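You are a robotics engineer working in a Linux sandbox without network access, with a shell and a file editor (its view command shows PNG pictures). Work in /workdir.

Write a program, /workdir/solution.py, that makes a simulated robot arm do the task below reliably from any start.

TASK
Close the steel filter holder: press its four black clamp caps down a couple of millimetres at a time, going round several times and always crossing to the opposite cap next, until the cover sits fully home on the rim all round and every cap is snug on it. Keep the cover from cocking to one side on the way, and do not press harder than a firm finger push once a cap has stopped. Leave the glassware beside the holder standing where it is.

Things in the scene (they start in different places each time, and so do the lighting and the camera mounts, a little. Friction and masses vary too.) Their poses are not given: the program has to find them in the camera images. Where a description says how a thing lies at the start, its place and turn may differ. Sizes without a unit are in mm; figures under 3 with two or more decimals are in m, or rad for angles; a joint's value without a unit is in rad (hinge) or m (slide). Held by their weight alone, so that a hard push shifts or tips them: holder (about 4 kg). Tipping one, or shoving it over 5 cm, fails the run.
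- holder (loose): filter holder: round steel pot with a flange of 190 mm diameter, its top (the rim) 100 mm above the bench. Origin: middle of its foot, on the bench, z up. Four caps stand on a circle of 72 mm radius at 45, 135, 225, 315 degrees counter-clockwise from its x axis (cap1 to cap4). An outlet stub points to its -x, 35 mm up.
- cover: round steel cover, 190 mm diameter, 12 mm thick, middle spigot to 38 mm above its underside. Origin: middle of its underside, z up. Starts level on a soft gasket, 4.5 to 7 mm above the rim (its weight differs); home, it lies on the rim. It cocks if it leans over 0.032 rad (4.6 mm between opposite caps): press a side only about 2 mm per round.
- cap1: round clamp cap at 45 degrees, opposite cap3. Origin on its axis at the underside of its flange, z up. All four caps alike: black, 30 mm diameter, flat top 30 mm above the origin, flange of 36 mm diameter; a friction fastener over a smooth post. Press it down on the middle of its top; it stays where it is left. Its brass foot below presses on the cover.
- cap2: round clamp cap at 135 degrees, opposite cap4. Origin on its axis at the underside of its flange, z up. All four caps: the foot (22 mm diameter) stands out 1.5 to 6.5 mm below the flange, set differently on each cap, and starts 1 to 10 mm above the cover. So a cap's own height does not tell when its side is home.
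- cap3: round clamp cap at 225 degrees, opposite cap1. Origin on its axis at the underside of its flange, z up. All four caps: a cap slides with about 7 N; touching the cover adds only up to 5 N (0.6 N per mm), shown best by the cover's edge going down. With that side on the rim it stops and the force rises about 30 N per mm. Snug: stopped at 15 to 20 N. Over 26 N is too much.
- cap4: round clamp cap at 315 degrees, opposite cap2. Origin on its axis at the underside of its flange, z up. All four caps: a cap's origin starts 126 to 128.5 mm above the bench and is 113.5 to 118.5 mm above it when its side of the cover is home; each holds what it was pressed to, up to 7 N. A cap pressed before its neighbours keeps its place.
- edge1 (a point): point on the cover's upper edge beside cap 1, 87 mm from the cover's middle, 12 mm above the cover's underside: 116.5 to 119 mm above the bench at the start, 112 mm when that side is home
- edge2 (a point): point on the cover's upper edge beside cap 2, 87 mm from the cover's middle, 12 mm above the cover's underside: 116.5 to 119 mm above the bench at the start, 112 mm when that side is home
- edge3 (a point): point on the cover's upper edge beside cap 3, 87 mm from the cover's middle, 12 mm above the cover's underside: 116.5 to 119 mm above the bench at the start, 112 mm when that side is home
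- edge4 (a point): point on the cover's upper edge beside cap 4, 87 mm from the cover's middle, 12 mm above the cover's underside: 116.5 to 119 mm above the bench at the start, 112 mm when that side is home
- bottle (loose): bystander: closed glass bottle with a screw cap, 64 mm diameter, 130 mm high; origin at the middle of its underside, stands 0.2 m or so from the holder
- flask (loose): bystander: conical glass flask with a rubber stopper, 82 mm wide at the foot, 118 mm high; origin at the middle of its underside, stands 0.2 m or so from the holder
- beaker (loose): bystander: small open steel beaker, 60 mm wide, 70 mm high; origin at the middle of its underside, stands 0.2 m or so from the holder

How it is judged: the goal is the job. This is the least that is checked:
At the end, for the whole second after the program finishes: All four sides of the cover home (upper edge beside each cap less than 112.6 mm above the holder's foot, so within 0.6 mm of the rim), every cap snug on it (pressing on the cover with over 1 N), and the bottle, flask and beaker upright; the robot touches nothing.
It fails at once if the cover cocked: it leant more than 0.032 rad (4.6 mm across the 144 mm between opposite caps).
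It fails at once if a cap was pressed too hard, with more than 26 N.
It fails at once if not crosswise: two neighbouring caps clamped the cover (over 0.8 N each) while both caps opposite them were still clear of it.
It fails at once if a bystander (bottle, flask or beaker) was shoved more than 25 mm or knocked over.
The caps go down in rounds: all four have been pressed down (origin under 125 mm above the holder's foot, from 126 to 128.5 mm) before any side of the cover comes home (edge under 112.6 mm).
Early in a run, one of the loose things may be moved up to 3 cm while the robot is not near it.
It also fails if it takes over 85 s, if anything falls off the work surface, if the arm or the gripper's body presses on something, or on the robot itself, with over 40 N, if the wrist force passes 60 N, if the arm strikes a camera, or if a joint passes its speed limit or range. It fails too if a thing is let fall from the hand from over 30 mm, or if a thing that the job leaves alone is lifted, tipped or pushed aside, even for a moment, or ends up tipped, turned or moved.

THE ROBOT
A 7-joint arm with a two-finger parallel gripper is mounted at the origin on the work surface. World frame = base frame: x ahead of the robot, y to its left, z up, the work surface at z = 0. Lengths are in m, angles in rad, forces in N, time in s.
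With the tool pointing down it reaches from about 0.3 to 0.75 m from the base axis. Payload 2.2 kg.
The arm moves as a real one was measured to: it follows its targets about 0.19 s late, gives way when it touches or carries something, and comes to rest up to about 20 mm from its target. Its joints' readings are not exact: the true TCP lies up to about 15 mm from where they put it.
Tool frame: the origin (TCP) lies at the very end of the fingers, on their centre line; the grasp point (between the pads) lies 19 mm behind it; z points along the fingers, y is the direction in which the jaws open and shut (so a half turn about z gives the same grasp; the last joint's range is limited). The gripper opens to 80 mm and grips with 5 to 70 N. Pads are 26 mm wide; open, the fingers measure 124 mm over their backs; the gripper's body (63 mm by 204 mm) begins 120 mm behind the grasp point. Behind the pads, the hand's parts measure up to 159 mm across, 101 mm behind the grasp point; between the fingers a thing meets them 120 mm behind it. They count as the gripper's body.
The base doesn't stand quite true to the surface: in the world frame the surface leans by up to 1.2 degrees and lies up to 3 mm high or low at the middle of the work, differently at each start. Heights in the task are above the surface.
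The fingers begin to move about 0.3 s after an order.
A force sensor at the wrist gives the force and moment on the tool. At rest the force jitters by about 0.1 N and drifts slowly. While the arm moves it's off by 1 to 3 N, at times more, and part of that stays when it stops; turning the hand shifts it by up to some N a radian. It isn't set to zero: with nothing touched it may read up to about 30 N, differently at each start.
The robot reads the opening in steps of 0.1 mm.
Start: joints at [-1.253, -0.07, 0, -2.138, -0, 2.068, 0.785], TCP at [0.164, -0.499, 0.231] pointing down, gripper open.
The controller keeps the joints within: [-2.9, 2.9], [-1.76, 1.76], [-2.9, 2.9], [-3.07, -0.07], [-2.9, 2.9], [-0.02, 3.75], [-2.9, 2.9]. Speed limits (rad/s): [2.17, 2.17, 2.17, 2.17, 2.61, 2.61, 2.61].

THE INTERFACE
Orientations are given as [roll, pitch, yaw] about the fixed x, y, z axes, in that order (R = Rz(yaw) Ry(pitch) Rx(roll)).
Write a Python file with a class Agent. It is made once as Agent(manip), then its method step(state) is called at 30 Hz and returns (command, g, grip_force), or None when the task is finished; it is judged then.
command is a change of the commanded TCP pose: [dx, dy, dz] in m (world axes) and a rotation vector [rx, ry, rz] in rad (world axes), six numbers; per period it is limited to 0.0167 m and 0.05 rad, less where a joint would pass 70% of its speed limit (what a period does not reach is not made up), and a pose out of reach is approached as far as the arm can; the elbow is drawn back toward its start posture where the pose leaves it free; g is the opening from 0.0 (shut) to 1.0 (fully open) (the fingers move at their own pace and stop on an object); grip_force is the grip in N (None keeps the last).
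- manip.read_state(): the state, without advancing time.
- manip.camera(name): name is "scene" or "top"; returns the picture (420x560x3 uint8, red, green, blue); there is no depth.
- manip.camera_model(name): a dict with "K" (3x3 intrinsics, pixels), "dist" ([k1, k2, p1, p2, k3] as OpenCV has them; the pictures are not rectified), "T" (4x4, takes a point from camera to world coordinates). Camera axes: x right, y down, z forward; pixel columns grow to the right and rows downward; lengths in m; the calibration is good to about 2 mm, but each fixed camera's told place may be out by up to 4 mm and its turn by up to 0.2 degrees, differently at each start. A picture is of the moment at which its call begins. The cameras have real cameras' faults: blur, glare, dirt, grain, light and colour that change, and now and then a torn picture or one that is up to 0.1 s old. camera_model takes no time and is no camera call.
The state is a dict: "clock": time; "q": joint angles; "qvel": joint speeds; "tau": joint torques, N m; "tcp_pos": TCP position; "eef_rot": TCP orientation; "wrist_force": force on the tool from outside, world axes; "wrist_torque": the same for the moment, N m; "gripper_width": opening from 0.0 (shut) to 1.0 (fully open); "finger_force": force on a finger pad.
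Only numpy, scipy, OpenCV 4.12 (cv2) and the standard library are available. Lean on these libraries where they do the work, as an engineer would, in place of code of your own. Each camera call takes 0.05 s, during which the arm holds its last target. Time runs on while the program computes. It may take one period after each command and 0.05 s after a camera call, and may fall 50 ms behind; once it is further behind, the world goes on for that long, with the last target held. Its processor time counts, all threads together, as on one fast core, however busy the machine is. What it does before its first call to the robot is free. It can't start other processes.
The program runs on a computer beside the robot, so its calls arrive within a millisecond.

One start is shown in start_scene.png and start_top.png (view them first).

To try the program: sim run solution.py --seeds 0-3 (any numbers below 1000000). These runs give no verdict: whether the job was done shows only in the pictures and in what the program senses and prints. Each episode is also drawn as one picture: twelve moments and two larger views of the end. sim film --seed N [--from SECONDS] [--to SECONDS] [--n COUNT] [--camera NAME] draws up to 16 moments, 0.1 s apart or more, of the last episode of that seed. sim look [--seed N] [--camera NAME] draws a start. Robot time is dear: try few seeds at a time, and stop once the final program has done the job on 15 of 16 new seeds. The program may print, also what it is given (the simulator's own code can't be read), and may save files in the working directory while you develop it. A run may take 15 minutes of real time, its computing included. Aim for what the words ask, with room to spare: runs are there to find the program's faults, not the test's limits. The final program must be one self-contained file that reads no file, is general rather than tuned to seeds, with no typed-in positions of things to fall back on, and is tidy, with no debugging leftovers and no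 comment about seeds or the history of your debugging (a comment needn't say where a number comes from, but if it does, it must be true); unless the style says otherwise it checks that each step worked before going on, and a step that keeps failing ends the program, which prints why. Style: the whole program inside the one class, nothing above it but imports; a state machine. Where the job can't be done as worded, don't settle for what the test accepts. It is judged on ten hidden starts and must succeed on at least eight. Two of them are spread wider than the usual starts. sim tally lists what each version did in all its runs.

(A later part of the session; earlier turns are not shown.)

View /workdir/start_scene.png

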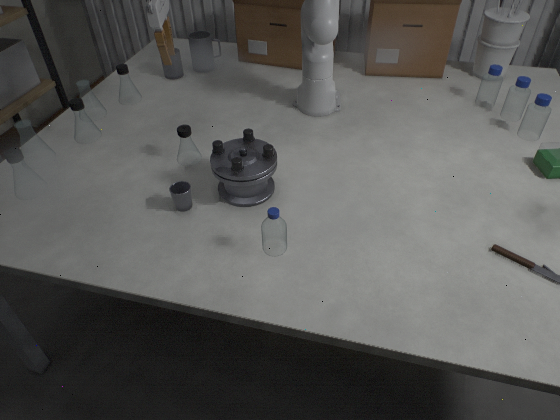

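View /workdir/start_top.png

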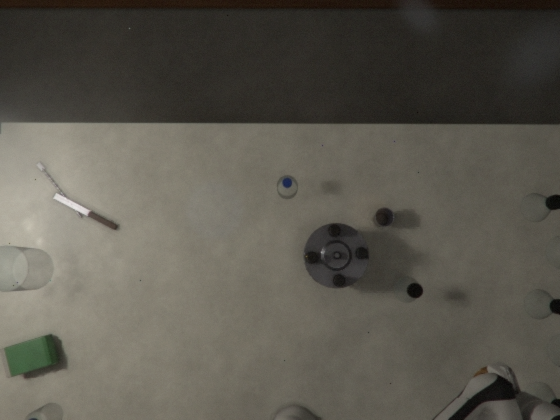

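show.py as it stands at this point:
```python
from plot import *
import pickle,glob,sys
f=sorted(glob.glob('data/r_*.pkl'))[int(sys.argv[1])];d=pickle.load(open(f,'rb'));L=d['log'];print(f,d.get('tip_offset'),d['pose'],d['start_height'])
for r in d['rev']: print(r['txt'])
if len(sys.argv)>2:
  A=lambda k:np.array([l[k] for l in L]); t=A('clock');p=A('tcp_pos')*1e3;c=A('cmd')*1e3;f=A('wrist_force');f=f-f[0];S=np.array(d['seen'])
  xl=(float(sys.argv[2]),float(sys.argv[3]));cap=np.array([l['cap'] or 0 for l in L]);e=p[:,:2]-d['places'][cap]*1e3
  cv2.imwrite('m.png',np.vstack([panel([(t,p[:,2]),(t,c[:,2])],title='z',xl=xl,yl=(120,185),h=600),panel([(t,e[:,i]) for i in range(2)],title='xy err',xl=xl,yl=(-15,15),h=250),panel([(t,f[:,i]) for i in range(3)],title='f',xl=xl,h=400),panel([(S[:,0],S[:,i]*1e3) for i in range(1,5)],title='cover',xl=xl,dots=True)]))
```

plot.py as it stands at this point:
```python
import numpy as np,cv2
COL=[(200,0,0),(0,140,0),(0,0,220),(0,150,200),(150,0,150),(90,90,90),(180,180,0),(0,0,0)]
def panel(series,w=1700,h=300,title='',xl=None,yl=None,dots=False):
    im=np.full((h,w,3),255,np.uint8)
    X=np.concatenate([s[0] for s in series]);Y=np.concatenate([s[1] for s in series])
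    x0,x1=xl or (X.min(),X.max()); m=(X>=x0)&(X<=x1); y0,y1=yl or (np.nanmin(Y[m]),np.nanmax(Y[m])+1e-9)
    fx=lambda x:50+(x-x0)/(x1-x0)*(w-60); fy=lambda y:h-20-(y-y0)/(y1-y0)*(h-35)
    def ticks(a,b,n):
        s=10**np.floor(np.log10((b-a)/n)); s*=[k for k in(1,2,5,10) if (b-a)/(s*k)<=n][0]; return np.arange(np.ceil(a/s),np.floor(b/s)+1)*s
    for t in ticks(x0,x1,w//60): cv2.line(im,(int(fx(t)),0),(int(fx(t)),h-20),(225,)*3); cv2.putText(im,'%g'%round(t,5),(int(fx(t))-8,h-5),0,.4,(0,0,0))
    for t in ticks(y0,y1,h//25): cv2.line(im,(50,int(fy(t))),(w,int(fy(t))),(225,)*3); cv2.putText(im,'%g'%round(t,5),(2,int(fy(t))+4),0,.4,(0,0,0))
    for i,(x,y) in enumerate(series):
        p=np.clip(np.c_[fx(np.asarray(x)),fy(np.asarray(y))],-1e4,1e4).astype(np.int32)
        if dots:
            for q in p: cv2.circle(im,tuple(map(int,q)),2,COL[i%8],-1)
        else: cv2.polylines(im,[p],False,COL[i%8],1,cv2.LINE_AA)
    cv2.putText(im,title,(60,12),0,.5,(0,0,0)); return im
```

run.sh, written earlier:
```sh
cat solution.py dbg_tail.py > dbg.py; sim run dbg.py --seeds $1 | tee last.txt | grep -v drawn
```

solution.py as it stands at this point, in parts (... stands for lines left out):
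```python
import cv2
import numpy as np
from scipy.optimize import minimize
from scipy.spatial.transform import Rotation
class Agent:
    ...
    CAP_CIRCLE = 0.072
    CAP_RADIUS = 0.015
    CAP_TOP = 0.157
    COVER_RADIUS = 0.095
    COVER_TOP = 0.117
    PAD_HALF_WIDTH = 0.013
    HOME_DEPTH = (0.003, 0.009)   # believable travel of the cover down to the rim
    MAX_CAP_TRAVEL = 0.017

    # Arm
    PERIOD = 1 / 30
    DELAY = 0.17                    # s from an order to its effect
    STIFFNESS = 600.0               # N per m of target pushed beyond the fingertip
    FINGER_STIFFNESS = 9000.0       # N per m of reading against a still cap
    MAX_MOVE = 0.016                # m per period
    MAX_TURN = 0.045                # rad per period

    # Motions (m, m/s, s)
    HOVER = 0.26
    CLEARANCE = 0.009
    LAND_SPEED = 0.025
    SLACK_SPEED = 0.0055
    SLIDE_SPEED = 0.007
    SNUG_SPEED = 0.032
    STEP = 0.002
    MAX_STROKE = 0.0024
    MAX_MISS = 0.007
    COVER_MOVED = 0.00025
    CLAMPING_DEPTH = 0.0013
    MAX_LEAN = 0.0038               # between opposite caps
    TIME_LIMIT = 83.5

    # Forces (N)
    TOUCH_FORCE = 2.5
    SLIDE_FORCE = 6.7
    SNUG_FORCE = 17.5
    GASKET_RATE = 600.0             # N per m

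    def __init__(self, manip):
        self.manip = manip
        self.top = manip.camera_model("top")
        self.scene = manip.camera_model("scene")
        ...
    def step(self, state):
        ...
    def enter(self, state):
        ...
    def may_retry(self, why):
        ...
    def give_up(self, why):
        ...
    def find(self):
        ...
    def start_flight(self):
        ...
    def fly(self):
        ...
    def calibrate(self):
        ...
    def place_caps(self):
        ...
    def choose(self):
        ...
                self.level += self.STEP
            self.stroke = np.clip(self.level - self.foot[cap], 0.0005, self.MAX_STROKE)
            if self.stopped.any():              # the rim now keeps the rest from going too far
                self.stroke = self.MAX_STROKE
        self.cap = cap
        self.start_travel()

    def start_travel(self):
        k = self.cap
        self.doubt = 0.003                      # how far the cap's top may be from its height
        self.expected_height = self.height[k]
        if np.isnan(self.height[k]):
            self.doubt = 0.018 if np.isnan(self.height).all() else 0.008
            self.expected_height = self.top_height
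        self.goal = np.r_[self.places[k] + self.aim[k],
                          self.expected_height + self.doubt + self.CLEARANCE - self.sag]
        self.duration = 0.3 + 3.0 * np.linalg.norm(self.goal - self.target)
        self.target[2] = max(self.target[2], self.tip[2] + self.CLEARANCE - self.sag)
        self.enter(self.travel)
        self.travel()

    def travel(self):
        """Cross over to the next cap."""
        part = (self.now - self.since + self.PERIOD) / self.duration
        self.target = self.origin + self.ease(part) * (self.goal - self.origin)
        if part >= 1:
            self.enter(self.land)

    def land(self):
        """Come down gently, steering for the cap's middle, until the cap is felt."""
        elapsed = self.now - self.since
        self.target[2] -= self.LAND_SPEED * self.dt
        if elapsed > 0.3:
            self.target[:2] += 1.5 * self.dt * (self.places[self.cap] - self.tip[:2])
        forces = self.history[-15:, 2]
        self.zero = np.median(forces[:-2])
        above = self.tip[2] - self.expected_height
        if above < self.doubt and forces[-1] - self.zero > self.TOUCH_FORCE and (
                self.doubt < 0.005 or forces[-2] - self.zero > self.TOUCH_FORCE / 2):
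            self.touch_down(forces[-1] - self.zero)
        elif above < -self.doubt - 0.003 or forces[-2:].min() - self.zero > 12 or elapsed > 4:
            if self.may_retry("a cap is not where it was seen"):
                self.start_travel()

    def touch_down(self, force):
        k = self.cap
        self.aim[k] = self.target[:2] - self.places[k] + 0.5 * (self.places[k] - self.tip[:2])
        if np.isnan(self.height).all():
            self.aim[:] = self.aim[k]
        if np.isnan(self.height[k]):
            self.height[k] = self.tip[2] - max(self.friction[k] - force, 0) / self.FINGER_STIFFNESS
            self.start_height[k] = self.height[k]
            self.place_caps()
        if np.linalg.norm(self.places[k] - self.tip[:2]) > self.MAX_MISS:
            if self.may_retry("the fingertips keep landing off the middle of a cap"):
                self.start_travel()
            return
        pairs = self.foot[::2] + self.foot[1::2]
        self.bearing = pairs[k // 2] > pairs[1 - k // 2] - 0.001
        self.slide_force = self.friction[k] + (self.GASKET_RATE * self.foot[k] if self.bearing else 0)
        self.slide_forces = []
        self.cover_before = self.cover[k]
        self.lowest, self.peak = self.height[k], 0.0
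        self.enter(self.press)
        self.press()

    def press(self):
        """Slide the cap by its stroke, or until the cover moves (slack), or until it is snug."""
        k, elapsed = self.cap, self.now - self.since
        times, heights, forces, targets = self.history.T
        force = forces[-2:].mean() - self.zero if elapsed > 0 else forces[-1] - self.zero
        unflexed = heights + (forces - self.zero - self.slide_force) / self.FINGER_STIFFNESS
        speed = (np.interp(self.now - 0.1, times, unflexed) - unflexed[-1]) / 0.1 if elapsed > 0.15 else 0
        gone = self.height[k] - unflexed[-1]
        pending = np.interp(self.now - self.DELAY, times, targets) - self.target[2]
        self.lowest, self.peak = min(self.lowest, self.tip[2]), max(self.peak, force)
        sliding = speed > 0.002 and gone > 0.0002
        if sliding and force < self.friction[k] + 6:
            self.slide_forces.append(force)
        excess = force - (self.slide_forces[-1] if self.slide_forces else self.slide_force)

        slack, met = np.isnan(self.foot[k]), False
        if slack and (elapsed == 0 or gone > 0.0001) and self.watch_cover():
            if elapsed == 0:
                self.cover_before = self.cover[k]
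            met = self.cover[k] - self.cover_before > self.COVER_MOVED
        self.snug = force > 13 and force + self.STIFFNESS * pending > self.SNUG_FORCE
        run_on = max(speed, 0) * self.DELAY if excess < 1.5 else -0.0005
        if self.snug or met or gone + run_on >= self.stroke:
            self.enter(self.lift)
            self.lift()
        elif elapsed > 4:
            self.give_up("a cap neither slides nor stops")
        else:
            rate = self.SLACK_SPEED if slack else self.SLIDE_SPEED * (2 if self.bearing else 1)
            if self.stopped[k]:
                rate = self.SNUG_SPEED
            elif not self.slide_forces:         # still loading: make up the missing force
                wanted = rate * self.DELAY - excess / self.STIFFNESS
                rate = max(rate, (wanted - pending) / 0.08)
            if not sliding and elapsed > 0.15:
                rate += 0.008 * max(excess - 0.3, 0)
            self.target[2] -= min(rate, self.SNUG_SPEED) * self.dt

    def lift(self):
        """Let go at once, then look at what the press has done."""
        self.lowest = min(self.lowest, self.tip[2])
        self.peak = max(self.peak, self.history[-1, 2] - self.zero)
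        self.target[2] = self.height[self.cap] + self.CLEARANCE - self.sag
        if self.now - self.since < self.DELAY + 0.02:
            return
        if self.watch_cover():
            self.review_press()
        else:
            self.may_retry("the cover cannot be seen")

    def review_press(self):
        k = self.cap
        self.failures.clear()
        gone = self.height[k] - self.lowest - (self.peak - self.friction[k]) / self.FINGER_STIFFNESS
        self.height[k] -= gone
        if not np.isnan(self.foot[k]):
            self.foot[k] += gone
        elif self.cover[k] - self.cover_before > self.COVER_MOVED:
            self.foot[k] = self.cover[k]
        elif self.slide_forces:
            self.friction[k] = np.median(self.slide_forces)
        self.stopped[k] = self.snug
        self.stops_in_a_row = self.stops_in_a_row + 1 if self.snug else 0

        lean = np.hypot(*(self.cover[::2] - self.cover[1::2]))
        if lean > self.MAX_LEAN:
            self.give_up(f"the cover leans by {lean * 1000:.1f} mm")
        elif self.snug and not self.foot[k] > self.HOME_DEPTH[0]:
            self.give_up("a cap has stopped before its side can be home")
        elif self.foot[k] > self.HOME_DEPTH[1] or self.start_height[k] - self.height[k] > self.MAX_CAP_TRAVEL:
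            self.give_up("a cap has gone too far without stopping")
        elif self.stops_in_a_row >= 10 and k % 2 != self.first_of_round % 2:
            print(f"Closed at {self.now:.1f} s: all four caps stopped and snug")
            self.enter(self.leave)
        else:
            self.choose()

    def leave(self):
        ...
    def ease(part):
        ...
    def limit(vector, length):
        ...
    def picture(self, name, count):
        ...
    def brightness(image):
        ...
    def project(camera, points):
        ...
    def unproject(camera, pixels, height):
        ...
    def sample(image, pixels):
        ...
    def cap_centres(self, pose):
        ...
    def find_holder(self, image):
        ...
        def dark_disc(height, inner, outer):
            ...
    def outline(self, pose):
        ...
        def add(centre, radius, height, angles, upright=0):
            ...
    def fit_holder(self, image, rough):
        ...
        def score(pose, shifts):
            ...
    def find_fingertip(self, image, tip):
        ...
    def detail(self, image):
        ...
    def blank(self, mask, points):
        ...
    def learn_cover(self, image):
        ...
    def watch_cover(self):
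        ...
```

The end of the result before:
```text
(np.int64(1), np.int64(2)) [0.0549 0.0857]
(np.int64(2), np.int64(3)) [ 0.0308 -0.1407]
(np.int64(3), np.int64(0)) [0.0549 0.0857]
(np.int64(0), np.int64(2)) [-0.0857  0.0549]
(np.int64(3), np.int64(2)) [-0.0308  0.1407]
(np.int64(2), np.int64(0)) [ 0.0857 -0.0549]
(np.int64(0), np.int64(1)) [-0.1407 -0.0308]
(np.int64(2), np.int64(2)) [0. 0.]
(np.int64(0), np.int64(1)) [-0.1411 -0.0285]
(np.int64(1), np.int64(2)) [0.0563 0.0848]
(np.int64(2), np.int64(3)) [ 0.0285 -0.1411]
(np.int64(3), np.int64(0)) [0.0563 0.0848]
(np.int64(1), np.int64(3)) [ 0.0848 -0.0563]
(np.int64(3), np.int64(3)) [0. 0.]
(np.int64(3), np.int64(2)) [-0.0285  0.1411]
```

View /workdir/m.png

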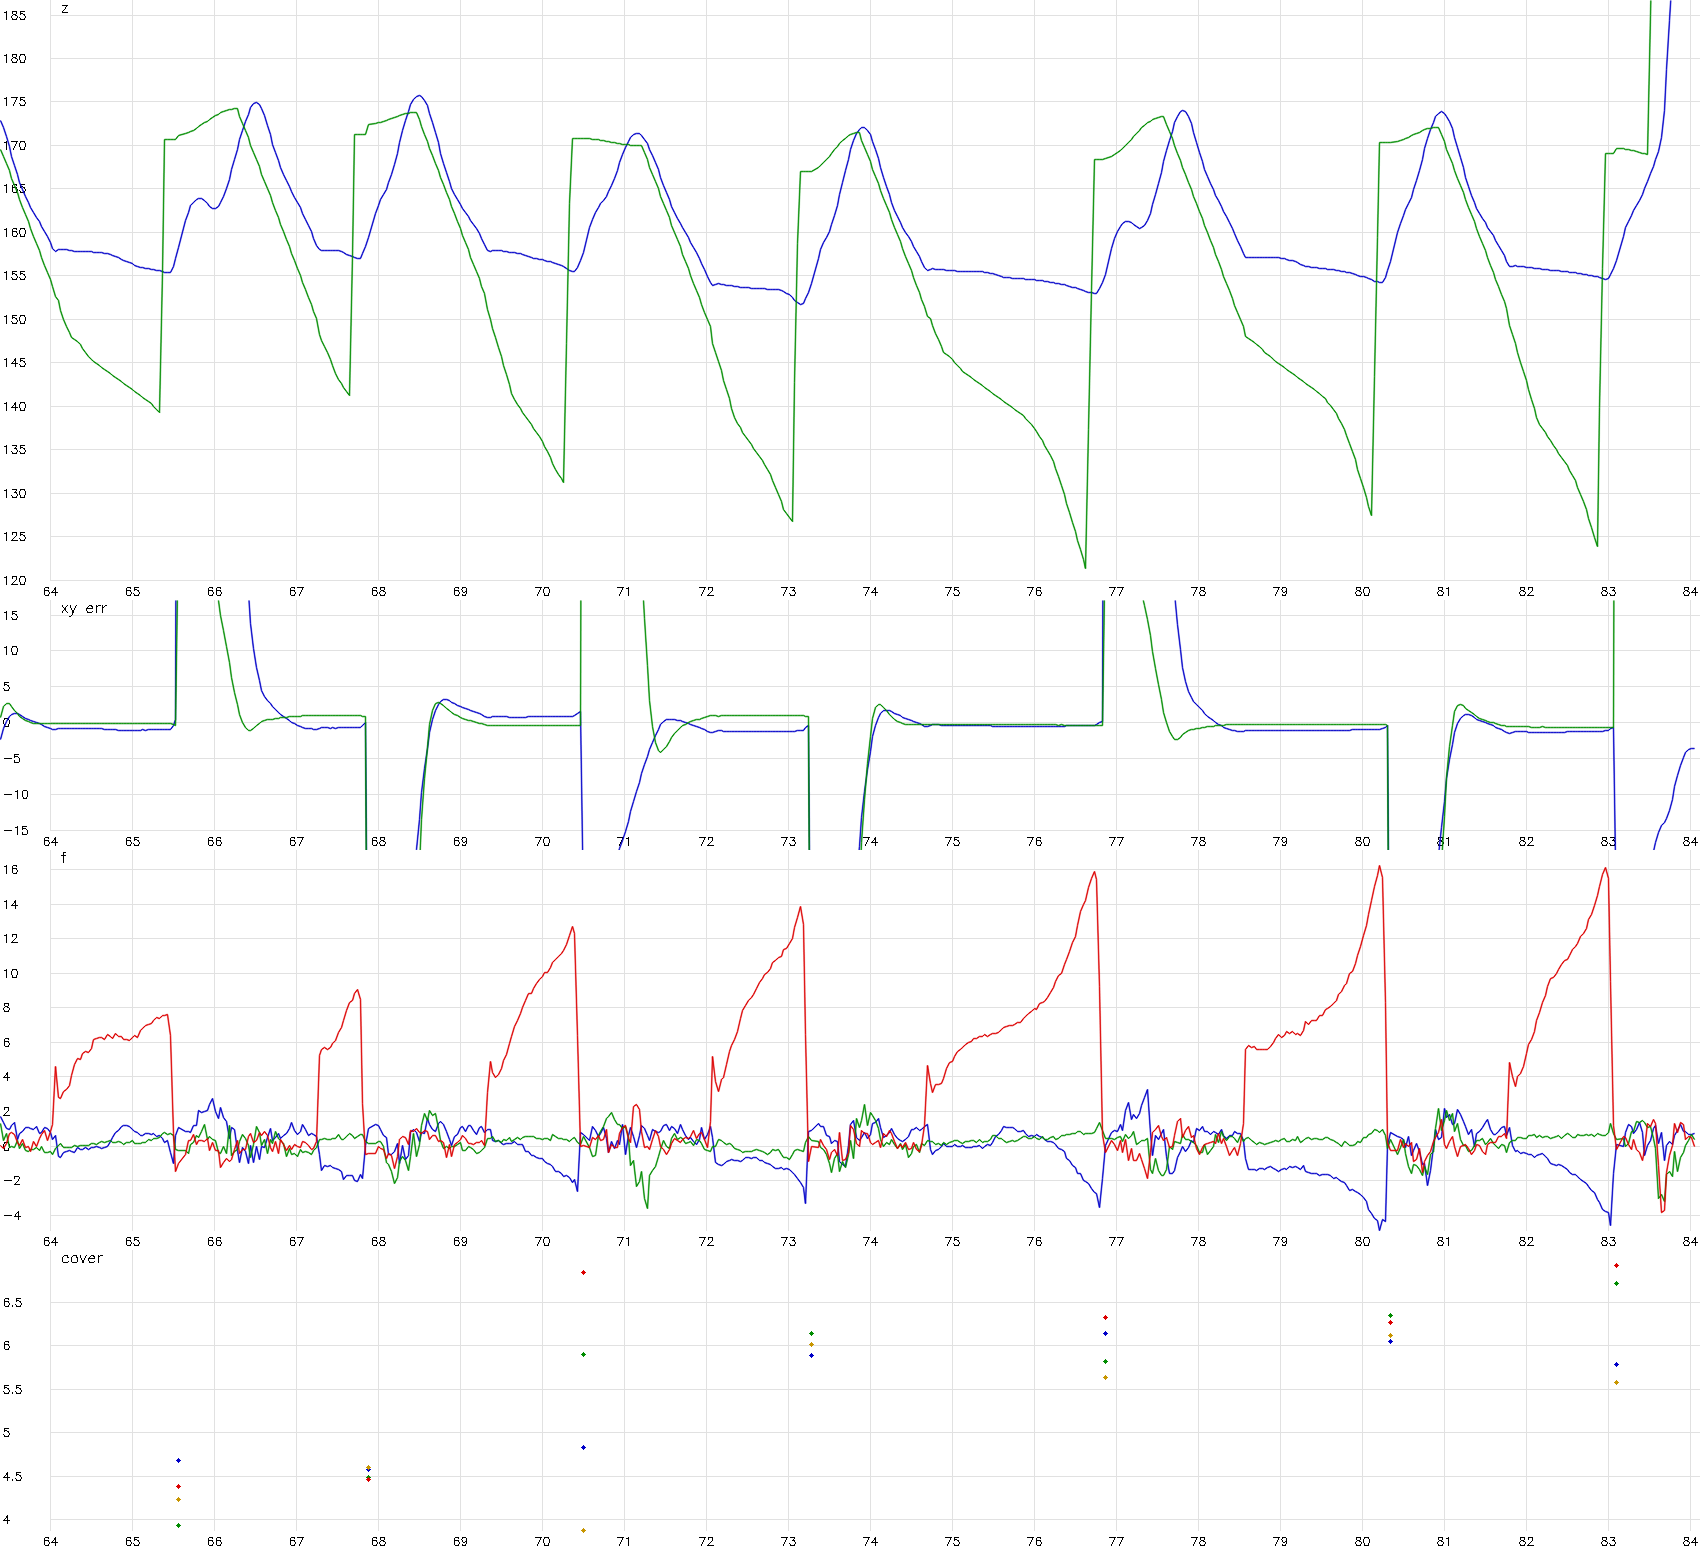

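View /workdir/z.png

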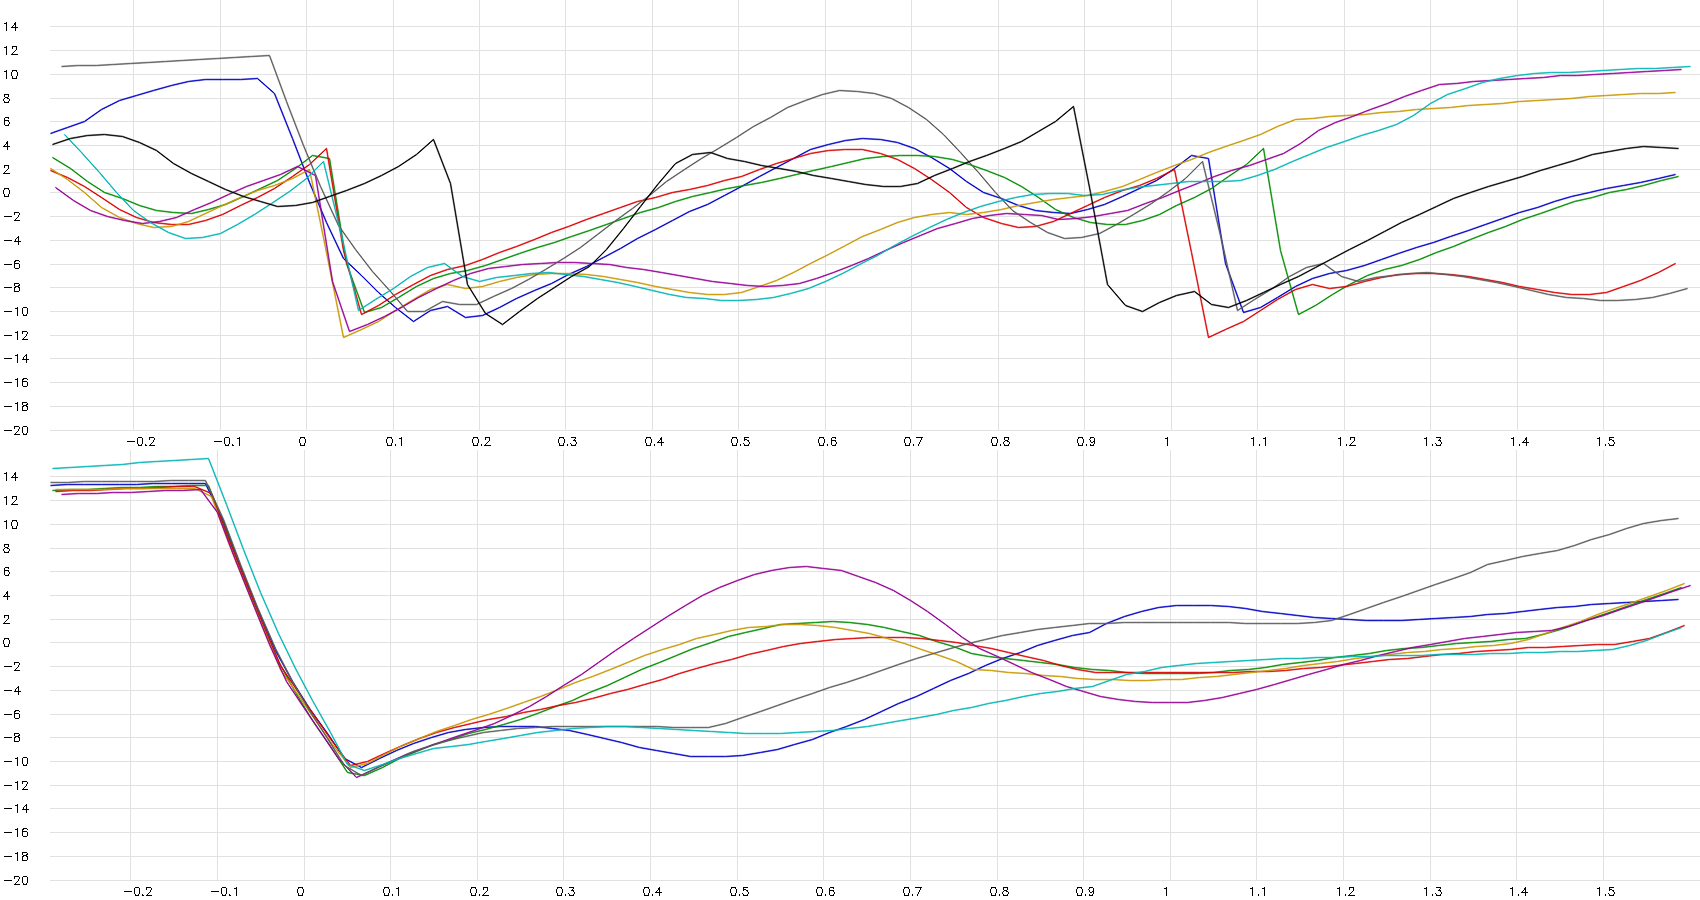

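```bash
cd /workdir; cat > ed.py <<'E'
class Ed:
    def __init__(s,f='solution.py'): s.f=f; s.s=open(f).read()
    def __call__(s,a,b):
        assert s.s.count(a)==1,(s.s.count(a),a)
        s.s=s.s.replace(a,b); open(s.f,'w').write(s.s)
    def span(s,a,b,new):
        i=s.s.index(a); j=s.s.index(b,i); s.s=s.s[:i]+new+s.s[j:]; open(s.f,'w').write(s.s)
E
python3 - <<'E'
from ed import Ed
r=Ed()
r.span("    def start_travel(self):","    def land(self):",'''    def start_travel(self):
        k = self.cap
        self.doubt = 0.003                      # how far the cap's top may be from its height
        self.expected_height = self.height[k]
        if np.isnan(self.height[k]):
            self.doubt = 0.018 if np.isnan(self.height).all() else 0.007
            self.expected_height = self.top_height
        arrive = self.expected_height + self.doubt + 0.001 - self.sag
        self.goal = np.r_[self.places[k] + self.aim[k], arrive]
        self.duration = 0.28 + 2.8 * np.linalg.norm(self.goal - self.target)
        self.target[2] = max(self.target[2], self.expected_height + self.CLEARANCE - self.sag)
        self.enter(self.travel)
        self.travel()

    def travel(self):
        """Cross over to the next cap, sinking towards it in the latter half."""
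        part = min((self.now - self.since + self.PERIOD) / self.duration, 1)
        high = self.origin[2] - self.goal[2] > 0.03
        sink = self.ease(part) if high else max(part - 0.4, 0) / 0.6
        self.target = self.origin + [self.ease(part), self.ease(part), sink] * (self.goal - self.origin)
        if part >= 1:
            self.enter(self.land)

''')
r("CLEARANCE = 0.009","CLEARANCE = 0.013")
r("DELAY = 0.17 ","DELAY = 0.13 ")
r("    STIFFNESS = 600.0","    STIFFNESS = 550.0")
r("SLACK_SPEED = 0.0055","SLACK_SPEED = 0.007")
r("SLIDE_SPEED = 0.007","SLIDE_SPEED = 0.010")
r("SNUG_SPEED = 0.032","SNUG_SPEED = 0.04")
r("    STEP = 0.002\n","    STEP = 0.0021\n")
r("MAX_STROKE = 0.0024","MAX_STROKE = 0.0025")
r("SNUG_FORCE = 17.5","SNUG_FORCE = 18.0")
r("excess = force - (self.slide_forces[-1] if self.slide_forces else self.slide_force)","excess = force - self.slide_force - self.bearing * self.GASKET_RATE * max(gone, 0)")
r("run_on = max(speed, 0) * self.DELAY if excess < 1.5 else -0.0005","run_on = max(speed, 0) * self.DELAY if sliding or excess < 2 else -0.0005")
r("""            if not sliding and elapsed > 0.15:
                rate += 0.008 * max(excess - 0.3, 0)
""","""            if elapsed > 0.15 and not (slack and sliding):
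                rate += 0.008 * max(excess - 0.3, 0)
""")
r("self.SLIDE_SPEED * (2 if self.bearing else 1)","self.SLIDE_SPEED * (1.7 if self.bearing else 1)")
r("(wanted - pending) / 0.08","(wanted - pending) / 0.06")
r("self.DELAY + 0.02","self.DELAY")
r("        elif self.cover[k] - self.cover_before > self.COVER_MOVED:","        elif self.cover[k] - self.cover_before > (0.5 if self.met else 1) * self.COVER_MOVED:")
r("slack, met = np.isnan(self.foot[k]), False","slack, self.met = np.isnan(self.foot[k]), False")
r("            met = self.cover[k]","            self.met = self.cover[k]")
r("self.snug or met or","self.snug or self.met or")
r("        self.bearing = pairs[k // 2] > pairs[1 - k // 2] - 0.001","        self.bearing = bool(pairs[k // 2] > pairs[1 - k // 2] - 0.001)")
E
bash run.sh 0-1; python3 show.py -2; python3 show.py -1 10 30
```

View /workdir/m.png

```text
seed 0: ran (45.03 s, 0.06 s of it while the program computed)
  peaks (forces smoothed over 0.04 s; joint_speed as a share of its limit): {'wrist_N': 10.67, 'joint_speed': 0.58}
  printed:
    Stopped at 43.2 s: the cover leans by 4.6 mm
    /workdir/data/r_1799222841192.pkl
seed 1: ran (70.12 s, 0.08 s of it while the program computed)
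  peaks (forces smoothed over 0.04 s; joint_speed as a share of its limit): {'wrist_N': 18.05, 'joint_speed': 0.43}
  printed:
    Closed at 68.3 s: all four caps stopped and snug
    /workdir/data/r_1799222872983.pkl
2 run
data/r_1799222841192.pkl [-0.00337518  0.00414935  0.00266945] [ 0.61622965 -0.03688633  0.10935413] [0.16373321 0.16438759 0.16495948 0.16403054]
  6.2 cap0 str 2.1 gone 3.04 F  5.9 pk  5.9   foot [nan nan nan nan] cov [-0.0  0.1 -0.1  0.1] d0.12 miss [ 5.4 -1.5] sag -4.1 lk 0.97
  8.9 cap1 str 2.1 gone 1.84 F  6.2 pk  6.2   foot [nan nan nan nan] cov [0.1 0.2 0.2 0.1] d0.10 miss [-0.2 -1.3] sag -4.1 lk 0.97
 12.0 cap2 str 2.1 gone 1.78 F  6.2 pk  6.4   foot [nan nan nan nan] cov [-0.1  0.2  0.1 -0.0] d0.03 miss [-0.2 -3.9] sag -4.1 lk 0.95
 14.4 cap3 str 2.1 gone 2.15 F  6.5 pk  6.6   foot [nan nan nan nan] cov [ 0.2 -0.1 -0.1  0.2] d-0.05 miss [ 6.1 -1.9] sag -4.1 lk 0.95
 17.0 cap0 str 2.1 gone 2.54 F  6.3 pk  6.3   foot [nan nan nan nan] cov [ 0.0  0.1 -0.0  0.1] d0.01 miss [ 4.7 -0.2] sag -4.1 lk 0.97
 19.1 cap1 str 2.1 gone 2.36 F  6.2 pk  6.4   foot [nan nan nan nan] cov [0.1 0.1 0.0 0.2] d0.05 miss [-0.1  4.8] sag -4.1 lk 0.96
 21.8 cap2 str 2.1 gone 2.63 F  6.2 pk  6.4   foot [nan nan nan nan] cov [-0.0 -0.0  0.0 -0.1] d0.04 miss [-2.5  0.5] sag -4.1 lk 0.95
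 24.0 cap3 str 2.1 gone 2.65 F  6.3 pk  6.3   foot [nan nan nan nan] cov [ 0.1  0.0 -0.1  0.2] d-0.12 miss [-1.6 -1.8] sag -4.1 lk 0.95
 26.2 cap0 str 2.1 gone 1.72 F  3.4 pk  5.9   foot [0.1 nan nan nan] cov [0.1 0.1 0.1 0.1] d0.34 miss [-3.5  2.4] sag -4.1 lk 0.95
 28.2 cap1 str 2.1 gone 1.76 F  6.6 pk  6.9   foot [0.1 0.7 nan nan] cov [0.3 0.7 0.4 0.5] d0.70 miss [-0.4  0.2] sag -4.1 lk 0.94
 30.0 cap2 str 2.1 gone 2.51 F  5.7 pk  6.0   foot [0.1 0.7 nan nan] cov [0.1 0.6 0.3 0.4] d0.11 miss [0.3 1.9] sag -4.1 lk 0.92
 31.9 cap3 str 2.1 gone 1.49 F  6.4 pk  6.6   foot [0.1 0.7 nan 1.0] cov [ 0.5  0.5 -0.0  1.0] d0.25 miss [-0.2  0.4] sag -4.1 lk 0.94
 33.8 cap2 str 2.1 gone 1.52 F  6.4 pk  6.8   foot [0.1 0.7 0.8 1.0] cov [0.5 1.1 0.8 0.8] d0.50 miss [4.5 0.5] sag -4.1 lk 0.91
 35.3 cap2 str 1.8 gone 1.87 F  8.0 pk  9.2   foot [0.1 0.7 2.6 1.0] cov [1.3 2.5 3.3 0.4] d2.58 miss [-2.9 -3.1] sag -4.1 lk 0.91
 37.2 cap3 str 1.6 gone 1.25 F  7.7 pk  8.6   foot [0.1 0.7 2.6 2.2] cov [2.5 3.0 2.9 2.6] d2.18 miss [ 0.1 -0.3] sag -4.1 lk 0.92
 39.3 cap0 str 2.5 gone 2.18 F  5.6 pk  5.6   foot [2.3 0.7 2.6 2.2] cov [2.2 3.1 3.0 2.3] d-0.30 miss [-1.1  0.7] sag -4.1 lk 0.92
 41.3 cap1 str 1.9 gone 1.73 F  6.6 pk  6.7   foot [2.3 2.4 2.6 2.2] cov [2.4 3.1 3.1 2.4] d0.02 miss [-0.8  0.3] sag -4.1 lk 0.94
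 43.2 cap2 str 2.0 gone 2.23 F  9.7 pk 10.8   foot [2.3 2.4 4.9 2.2] cov [2.8 4.6 5.8 1.6] d2.69 miss [-1.4  2.9] sag -4.1 lk 0.88
data/r_1799222872983.pkl [ 0.00250039 -0.00202785 -0.00462318] [0.49703165 0.24867032 1.41490765] [0.16402781 0.16416913 0.16463382 0.16319824]
  6.7 cap0 str 2.1 gone 2.53 F  6.1 pk  6.4   foot [nan nan nan nan] cov [ 0.1 -0.1  0.0 -0.0] d0.06 miss [ 0.0 -1.7] sag -2.9 lk 0.99
  8.6 cap1 str 2.1 gone 1.98 F  6.4 pk  6.5   foot [nan nan nan nan] cov [-0.0  0.0  0.0 -0.1] d-0.01 miss [6.4 2.3] sag -2.9 lk 0.99
 11.1 cap2 str 2.1 gone 2.27 F  6.0 pk  6.1   foot [nan nan nan nan] cov [0.1 0.1 0.1 0.1] d0.02 miss [-0.0 -1.4] sag -2.9 lk 0.98
 14.3 cap3 str 2.1 gone 3.93 F  4.2 pk  4.2   foot [nan nan nan nan] cov [ 0.0 -0.2 -0.1 -0.1] d-0.04 miss [1.0 0.7] sag -2.9 lk 0.98
 17.0 cap0 str 2.1 gone 2.36 F  6.3 pk  6.5   foot [nan nan nan nan] cov [-0.0  0.1  0.0  0.0] d-0.12 miss [2.4 0.7] sag -2.9 lk 0.99
 18.9 cap1 str 2.1 gone 2.07 F  6.3 pk  6.5   foot [nan nan nan nan] cov [-0.0  0.1  0.1  0.1] d0.02 miss [-0.0  1.3] sag -2.9 lk 0.99
 20.6 cap2 str 2.1 gone 2.20 F  6.0 pk  6.3   foot [nan nan nan nan] cov [ 0.0 -0.0 -0.0  0.0] d-0.05 miss [-1.3  4.5] sag -2.9 lk 0.98
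 23.6 cap3 str 2.1 gone 2.62 F  7.4 pk  8.1   foot [nan nan nan 2.1] cov [ 0.7  1.1 -0.2  2.1] d1.42 miss [-3.9 -1.9] sag -2.9 lk 0.91
 25.9 cap2 str 2.1 gone 2.30 F  6.4 pk  6.6   foot [nan nan nan 2.1] cov [ 0.8  1.0 -0.3  2.1] d-0.03 miss [-2.2 -1.6] sag -2.9 lk 0.91
 27.7 cap2 str 2.1 gone 1.03 F  6.6 pk  7.2   foot [nan nan 0.3 2.1] cov [1.2 1.2 0.3 2.1] d0.58 miss [-0.6 -3.1] sag -2.9 lk 0.93
 28.9 cap0 str 2.1 gone 1.82 F  0.9 pk  5.3   foot [nan nan 0.3 2.1] cov [1.6 1.1 0.5 2.2] d0.14 miss [-0.7 -4.5] sag -2.9 lk 0.94
 30.9 cap1 str 2.1 gone 2.22 F  6.5 pk  6.6   foot [nan nan 0.3 2.1] cov [1.1 1.4 0.3 2.2] d0.07 miss [-0.5  0.5] sag -2.9 lk 0.94
 32.1 cap0 str 2.1 gone 0.01 F  0.0 pk  6.4   foot [2.4 nan 0.3 2.1] cov [2.4 0.4 0.7 2.1] d1.08 miss [-3.1  2.2] sag -2.9 lk 0.94
 33.8 cap1 str 2.1 gone 2.37 F  6.0 pk  6.7   foot [2.4 1.5 0.3 2.1] cov [1.8 1.5 1.1 2.2] d0.96 miss [-0.3  0.2] sag -2.9 lk 0.95
 35.3 cap1 str 1.3 gone 1.21 F  8.2 pk  9.0   foot [2.4 2.7 0.3 2.1] cov [1.7 3.0 2.3 2.4] d1.48 miss [-3.7  1.3] sag -2.9 lk 0.94
 36.5 cap0 str 0.5 gone 0.51 F  0.0 pk  7.5   foot [2.9 2.7 0.3 2.1] cov [2.3 2.9 2.6 2.6] d0.59 miss [-1.2  1.9] sag -2.9 lk 0.94
 38.4 cap3 str 0.7 gone 0.93 F  6.3 pk  7.3   foot [2.9 2.7 0.3 3.0] cov [2.1 2.8 2.0 2.9] d0.29 miss [-0.8 -2.0] sag -2.9 lk 0.88
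 40.4 cap2 str 2.5 gone 2.03 F  6.3 pk  7.2   foot [2.9 2.7 2.3 3.0] cov [2.3 3.0 2.4 2.9] d0.34 miss [-0.5  2.1] sag -2.9 lk 0.91
 42.1 cap1 str 2.2 gone 1.79 F  9.0 pk  9.8   foot [2.9 4.5 2.3 3.0] cov [1.8 4.7 3.3 3.2] d1.73 miss [-4.8 -4.0] sag -2.9 lk 0.92
 44.1 cap0 str 1.9 gone 2.79 F  1.8 pk 11.3   foot [5.7 4.5 2.3 3.0] cov [5.6 4.4 5.0 4.9] d3.74 miss [-0.1  0.3] sag -2.9 lk 0.88
 46.1 cap3 str 1.9 gone 1.95 F  6.8 pk  8.2   foot [5.7 4.5 2.3 5.0] cov [5.1 4.5 4.3 5.4] d0.49 miss [-0.1 -2.1] sag -2.9 lk 0.82
 48.0 cap2 str 2.5 gone 2.17 F  6.3 pk  6.7   foot [5.7 4.5 4.5 5.0] cov [5.1 4.9 4.5 5.6] d0.22 miss [-0.3  0.5] sag -2.9 lk 0.88
 50.0 cap1 str 2.5 gone 0.95 F 11.5 pk 17.7 S foot [5.7 5.5 4.5 5.0] cov [4.7 6.4 5.3 5.8] d1.51 miss [-0.5 -1.0] sag -2.9 lk 0.89
 52.4 cap0 str 2.5 gone 0.69 F  2.1 pk 17.1 S foot [6.4 5.5 4.5 5.0] cov [6.2 5.2 5.8 5.6] d1.51 miss [-0.1  0.3] sag -2.9 lk 0.88
 54.8 cap3 str 2.5 gone 0.92 F  0.0 pk 16.8 S foot [6.4 5.5 4.5 5.9] cov [5.1 5.7 4.8 6.0] d0.40 miss [ 0.3 -0.3] sag -2.9 lk 0.84
 57.1 cap2 str 2.5 gone 1.28 F  6.9 pk 17.6 S foot [6.4 5.5 5.8 5.9] cov [5.5 6.0 5.7 5.7] d0.94 miss [-0.2 -0.1] sag -2.9 lk 0.88
 58.9 cap1 str 2.5 gone 0.21 F  0.0 pk 16.9 S foot [6.4 5.7 5.8 5.9] cov [5.3 6.4 5.6 6.1] d0.44 miss [1.2 0.3] sag -2.9 lk 0.90
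 60.9 cap0 str 2.5 gone 0.19 F  3.0 pk 17.2 S foot [6.6 5.7 5.8 5.9] cov [6.0 5.8 5.9 5.8] d0.71 miss [-0.3 -0.0] sag -2.9 lk 0.89
 62.7 cap3 str 2.5 gone -0.32 F  0.0 pk 17.1 S foot [6.6 5.7 5.8 5.6] cov [5.5 6.5 5.9 6.0] d0.17 miss [ 0.1 -0.4] sag -2.9 lk 0.83
 64.5 cap2 str 2.5 gone 0.10 F  0.0 pk 17.8 S foot [6.6 5.7 5.9 5.6] cov [5.5 6.0 5.7 5.8] d-0.22 miss [-0.0 -0.1] sag -2.9 lk 0.90
 66.3 cap1 str 2.5 gone -0.06 F  0.0 pk 17.6 S foot [6.6 5.6 5.9 5.6] cov [5.3 6.3 5.7 5.9] d0.34 miss [-0.4  0.2] sag -2.9 lk 0.90
 68.3 cap0 str 2.5 gone -0.01 F  3.3 pk 17.0 S foot [6.6 5.6 5.9 5.6] cov [6.1 5.8 5.9 5.9] d0.72 miss [-0.2  0.0] sag -2.9 lk 0.89
```

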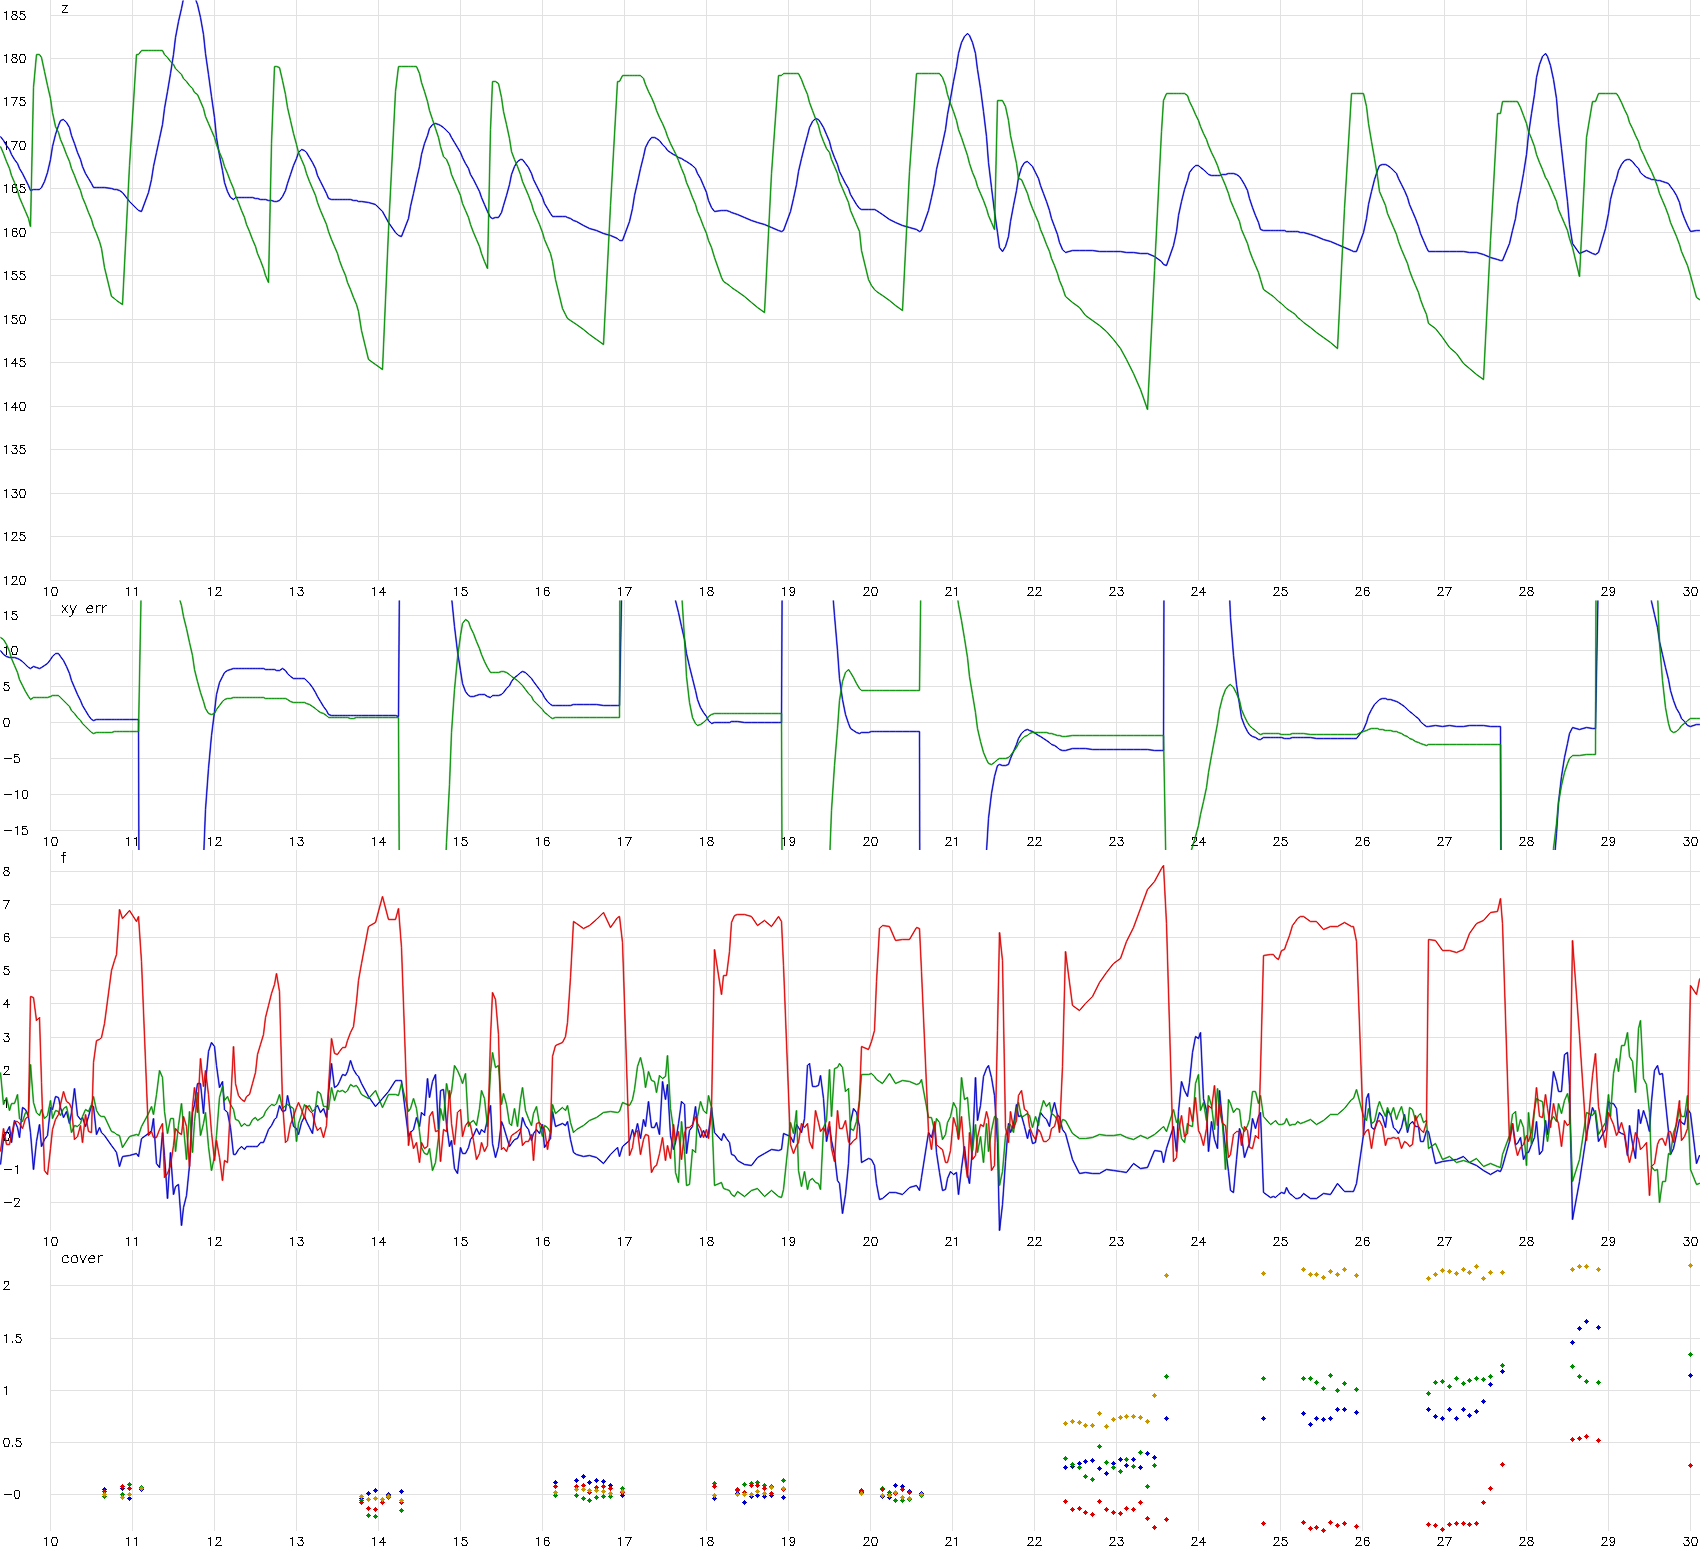

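```bash
cd /workdir; cat > t10.py <<'E'
from plot import *
import pickle,glob
from scipy.interpolate import CubicSpline
from scipy.ndimage import gaussian_filter1d as G, binary_erosion
np.set_printoptions(precision=4,suppress=True,linewidth=160)
D=[pickle.load(open(f,'rb')) for f in sorted(glob.glob('data/r_*.pkl'))]
def prep(d,tau):
    L=d['log'];A=lambda k:np.array([l[k] for l in L]);t=A('clock');T=np.arange(7,t[-1]-1,.01)
    p=G(CubicSpline(t,A('tcp_pos'))(T),4,axis=0);qv=G(CubicSpline(t,A('q'))(T,1),3,axis=0)
    # command takes effect when it is sent: just before next sample
    ts=np.r_[t[1:]-1/30,t[-1]]
    c=G(A('cmd')[np.clip(np.searchsorted(ts,T-tau)-1,0,None)],4,axis=0)
    v=np.gradient(p,.01,axis=0);a=np.gradient(v,.01,axis=0)
    r=p*[1,1,0];r/=np.linalg.norm(r,axis=1)[:,None];tt=np.cross([0,0,1],r)
    loc=lambda x:np.c_[(x*r).sum(1),(x*tt).sum(1),x[:,2]]
    f=np.interp(T,t,A('wrist_force')[:,2]);f-=np.median(f[:0].tolist()+[A('wrist_force')[0,2]])
    tag=A('tag')[np.searchsorted(t,T)]
    free=binary_erosion(np.isin(tag,['travel','land']),iterations=15)
    return loc(c-p)[free],loc(v)[free],loc(a)[free],qv[free],T[free]
for tau in (.04,.06,.08,.1,.12):
  for d in D if tau==.08 else D[-1:]:
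    e,v,a,qv,T=prep(d,tau)
    X=np.c_[v,a,np.tanh(v/.01),np.ones(len(v))]
    W=np.linalg.lstsq(X,e,rcond=None)[0];print(tau,d['pose'],(e-X@W).std(0)*1e3)
    if tau==.08: print(W.T)
E
python3 t10.py
```

```text
0.04 [0.497  0.2487 1.4149] [2.777  1.9084 2.3486]
0.06 [0.497  0.2487 1.4149] [2.2591 1.5817 2.2898]
0.08 [ 0.5941 -0.0781  0.2157] [1.7328 1.0729 1.9421]
[[ 0.175  -0.0003 -0.044   0.0151 -0.0007  0.0012  0.0024  0.0001 -0.0009 -0.002 ]
 [-0.0102  0.1016 -0.0069 -0.001   0.0126 -0.0021  0.0011  0.0032  0.0004 -0.0004]
 [-0.0089  0.0015  0.1435 -0.0068  0.0003  0.0151 -0.0004 -0.0001  0.0003  0.0026]]
0.08 [ 0.5642 -0.0649  0.1995] [1.5545 1.2888 1.7892]
[[ 0.1713 -0.0006  0.0016  0.0169 -0.0002  0.0036  0.0019 -0.0001 -0.0031 -0.0005]
 [-0.0002  0.1008  0.0308 -0.0016  0.0124 -0.0001  0.0001  0.0031 -0.0006  0.0004]
 [-0.0156  0.0013  0.0526 -0.0067  0.0001  0.0102  0.0008 -0.      0.0024  0.0016]]
0.08 [ 0.6162 -0.0369  0.1094] [1.9391 1.6544 2.6187]
[[ 0.1862 -0.0053 -0.07    0.0157  0.0002  0.0011  0.0014  0.0004 -0.0001 -0.003 ]
 [ 0.0026  0.0972 -0.0012 -0.0008  0.0124 -0.001   0.      0.0029  0.0003 -0.0002]
 [-0.013   0.0009  0.1792 -0.0066 -0.001   0.0109  0.0007 -0.0002 -0.0008  0.0017]]
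0.08 [0.497  0.2487 1.4149] [1.9039 1.4507 2.2567]
[[ 0.1607 -0.0046 -0.0465  0.0158  0.0002 -0.001   0.0031  0.0002 -0.0021 -0.0016]
 [ 0.0018  0.1049  0.0021 -0.0002  0.0116  0.0014 -0.0005  0.0026  0.0001  0.0008]
 [-0.0194  0.0023  0.137  -0.0071 -0.0002  0.0121  0.0004 -0.0005  0.0013  0.0021]]
0.1 [0.497  0.2487 1.4149] [1.7186 1.474  2.2441]
0.12 [0.497  0.2487 1.4149] [1.6711 1.5782 2.2426]
```

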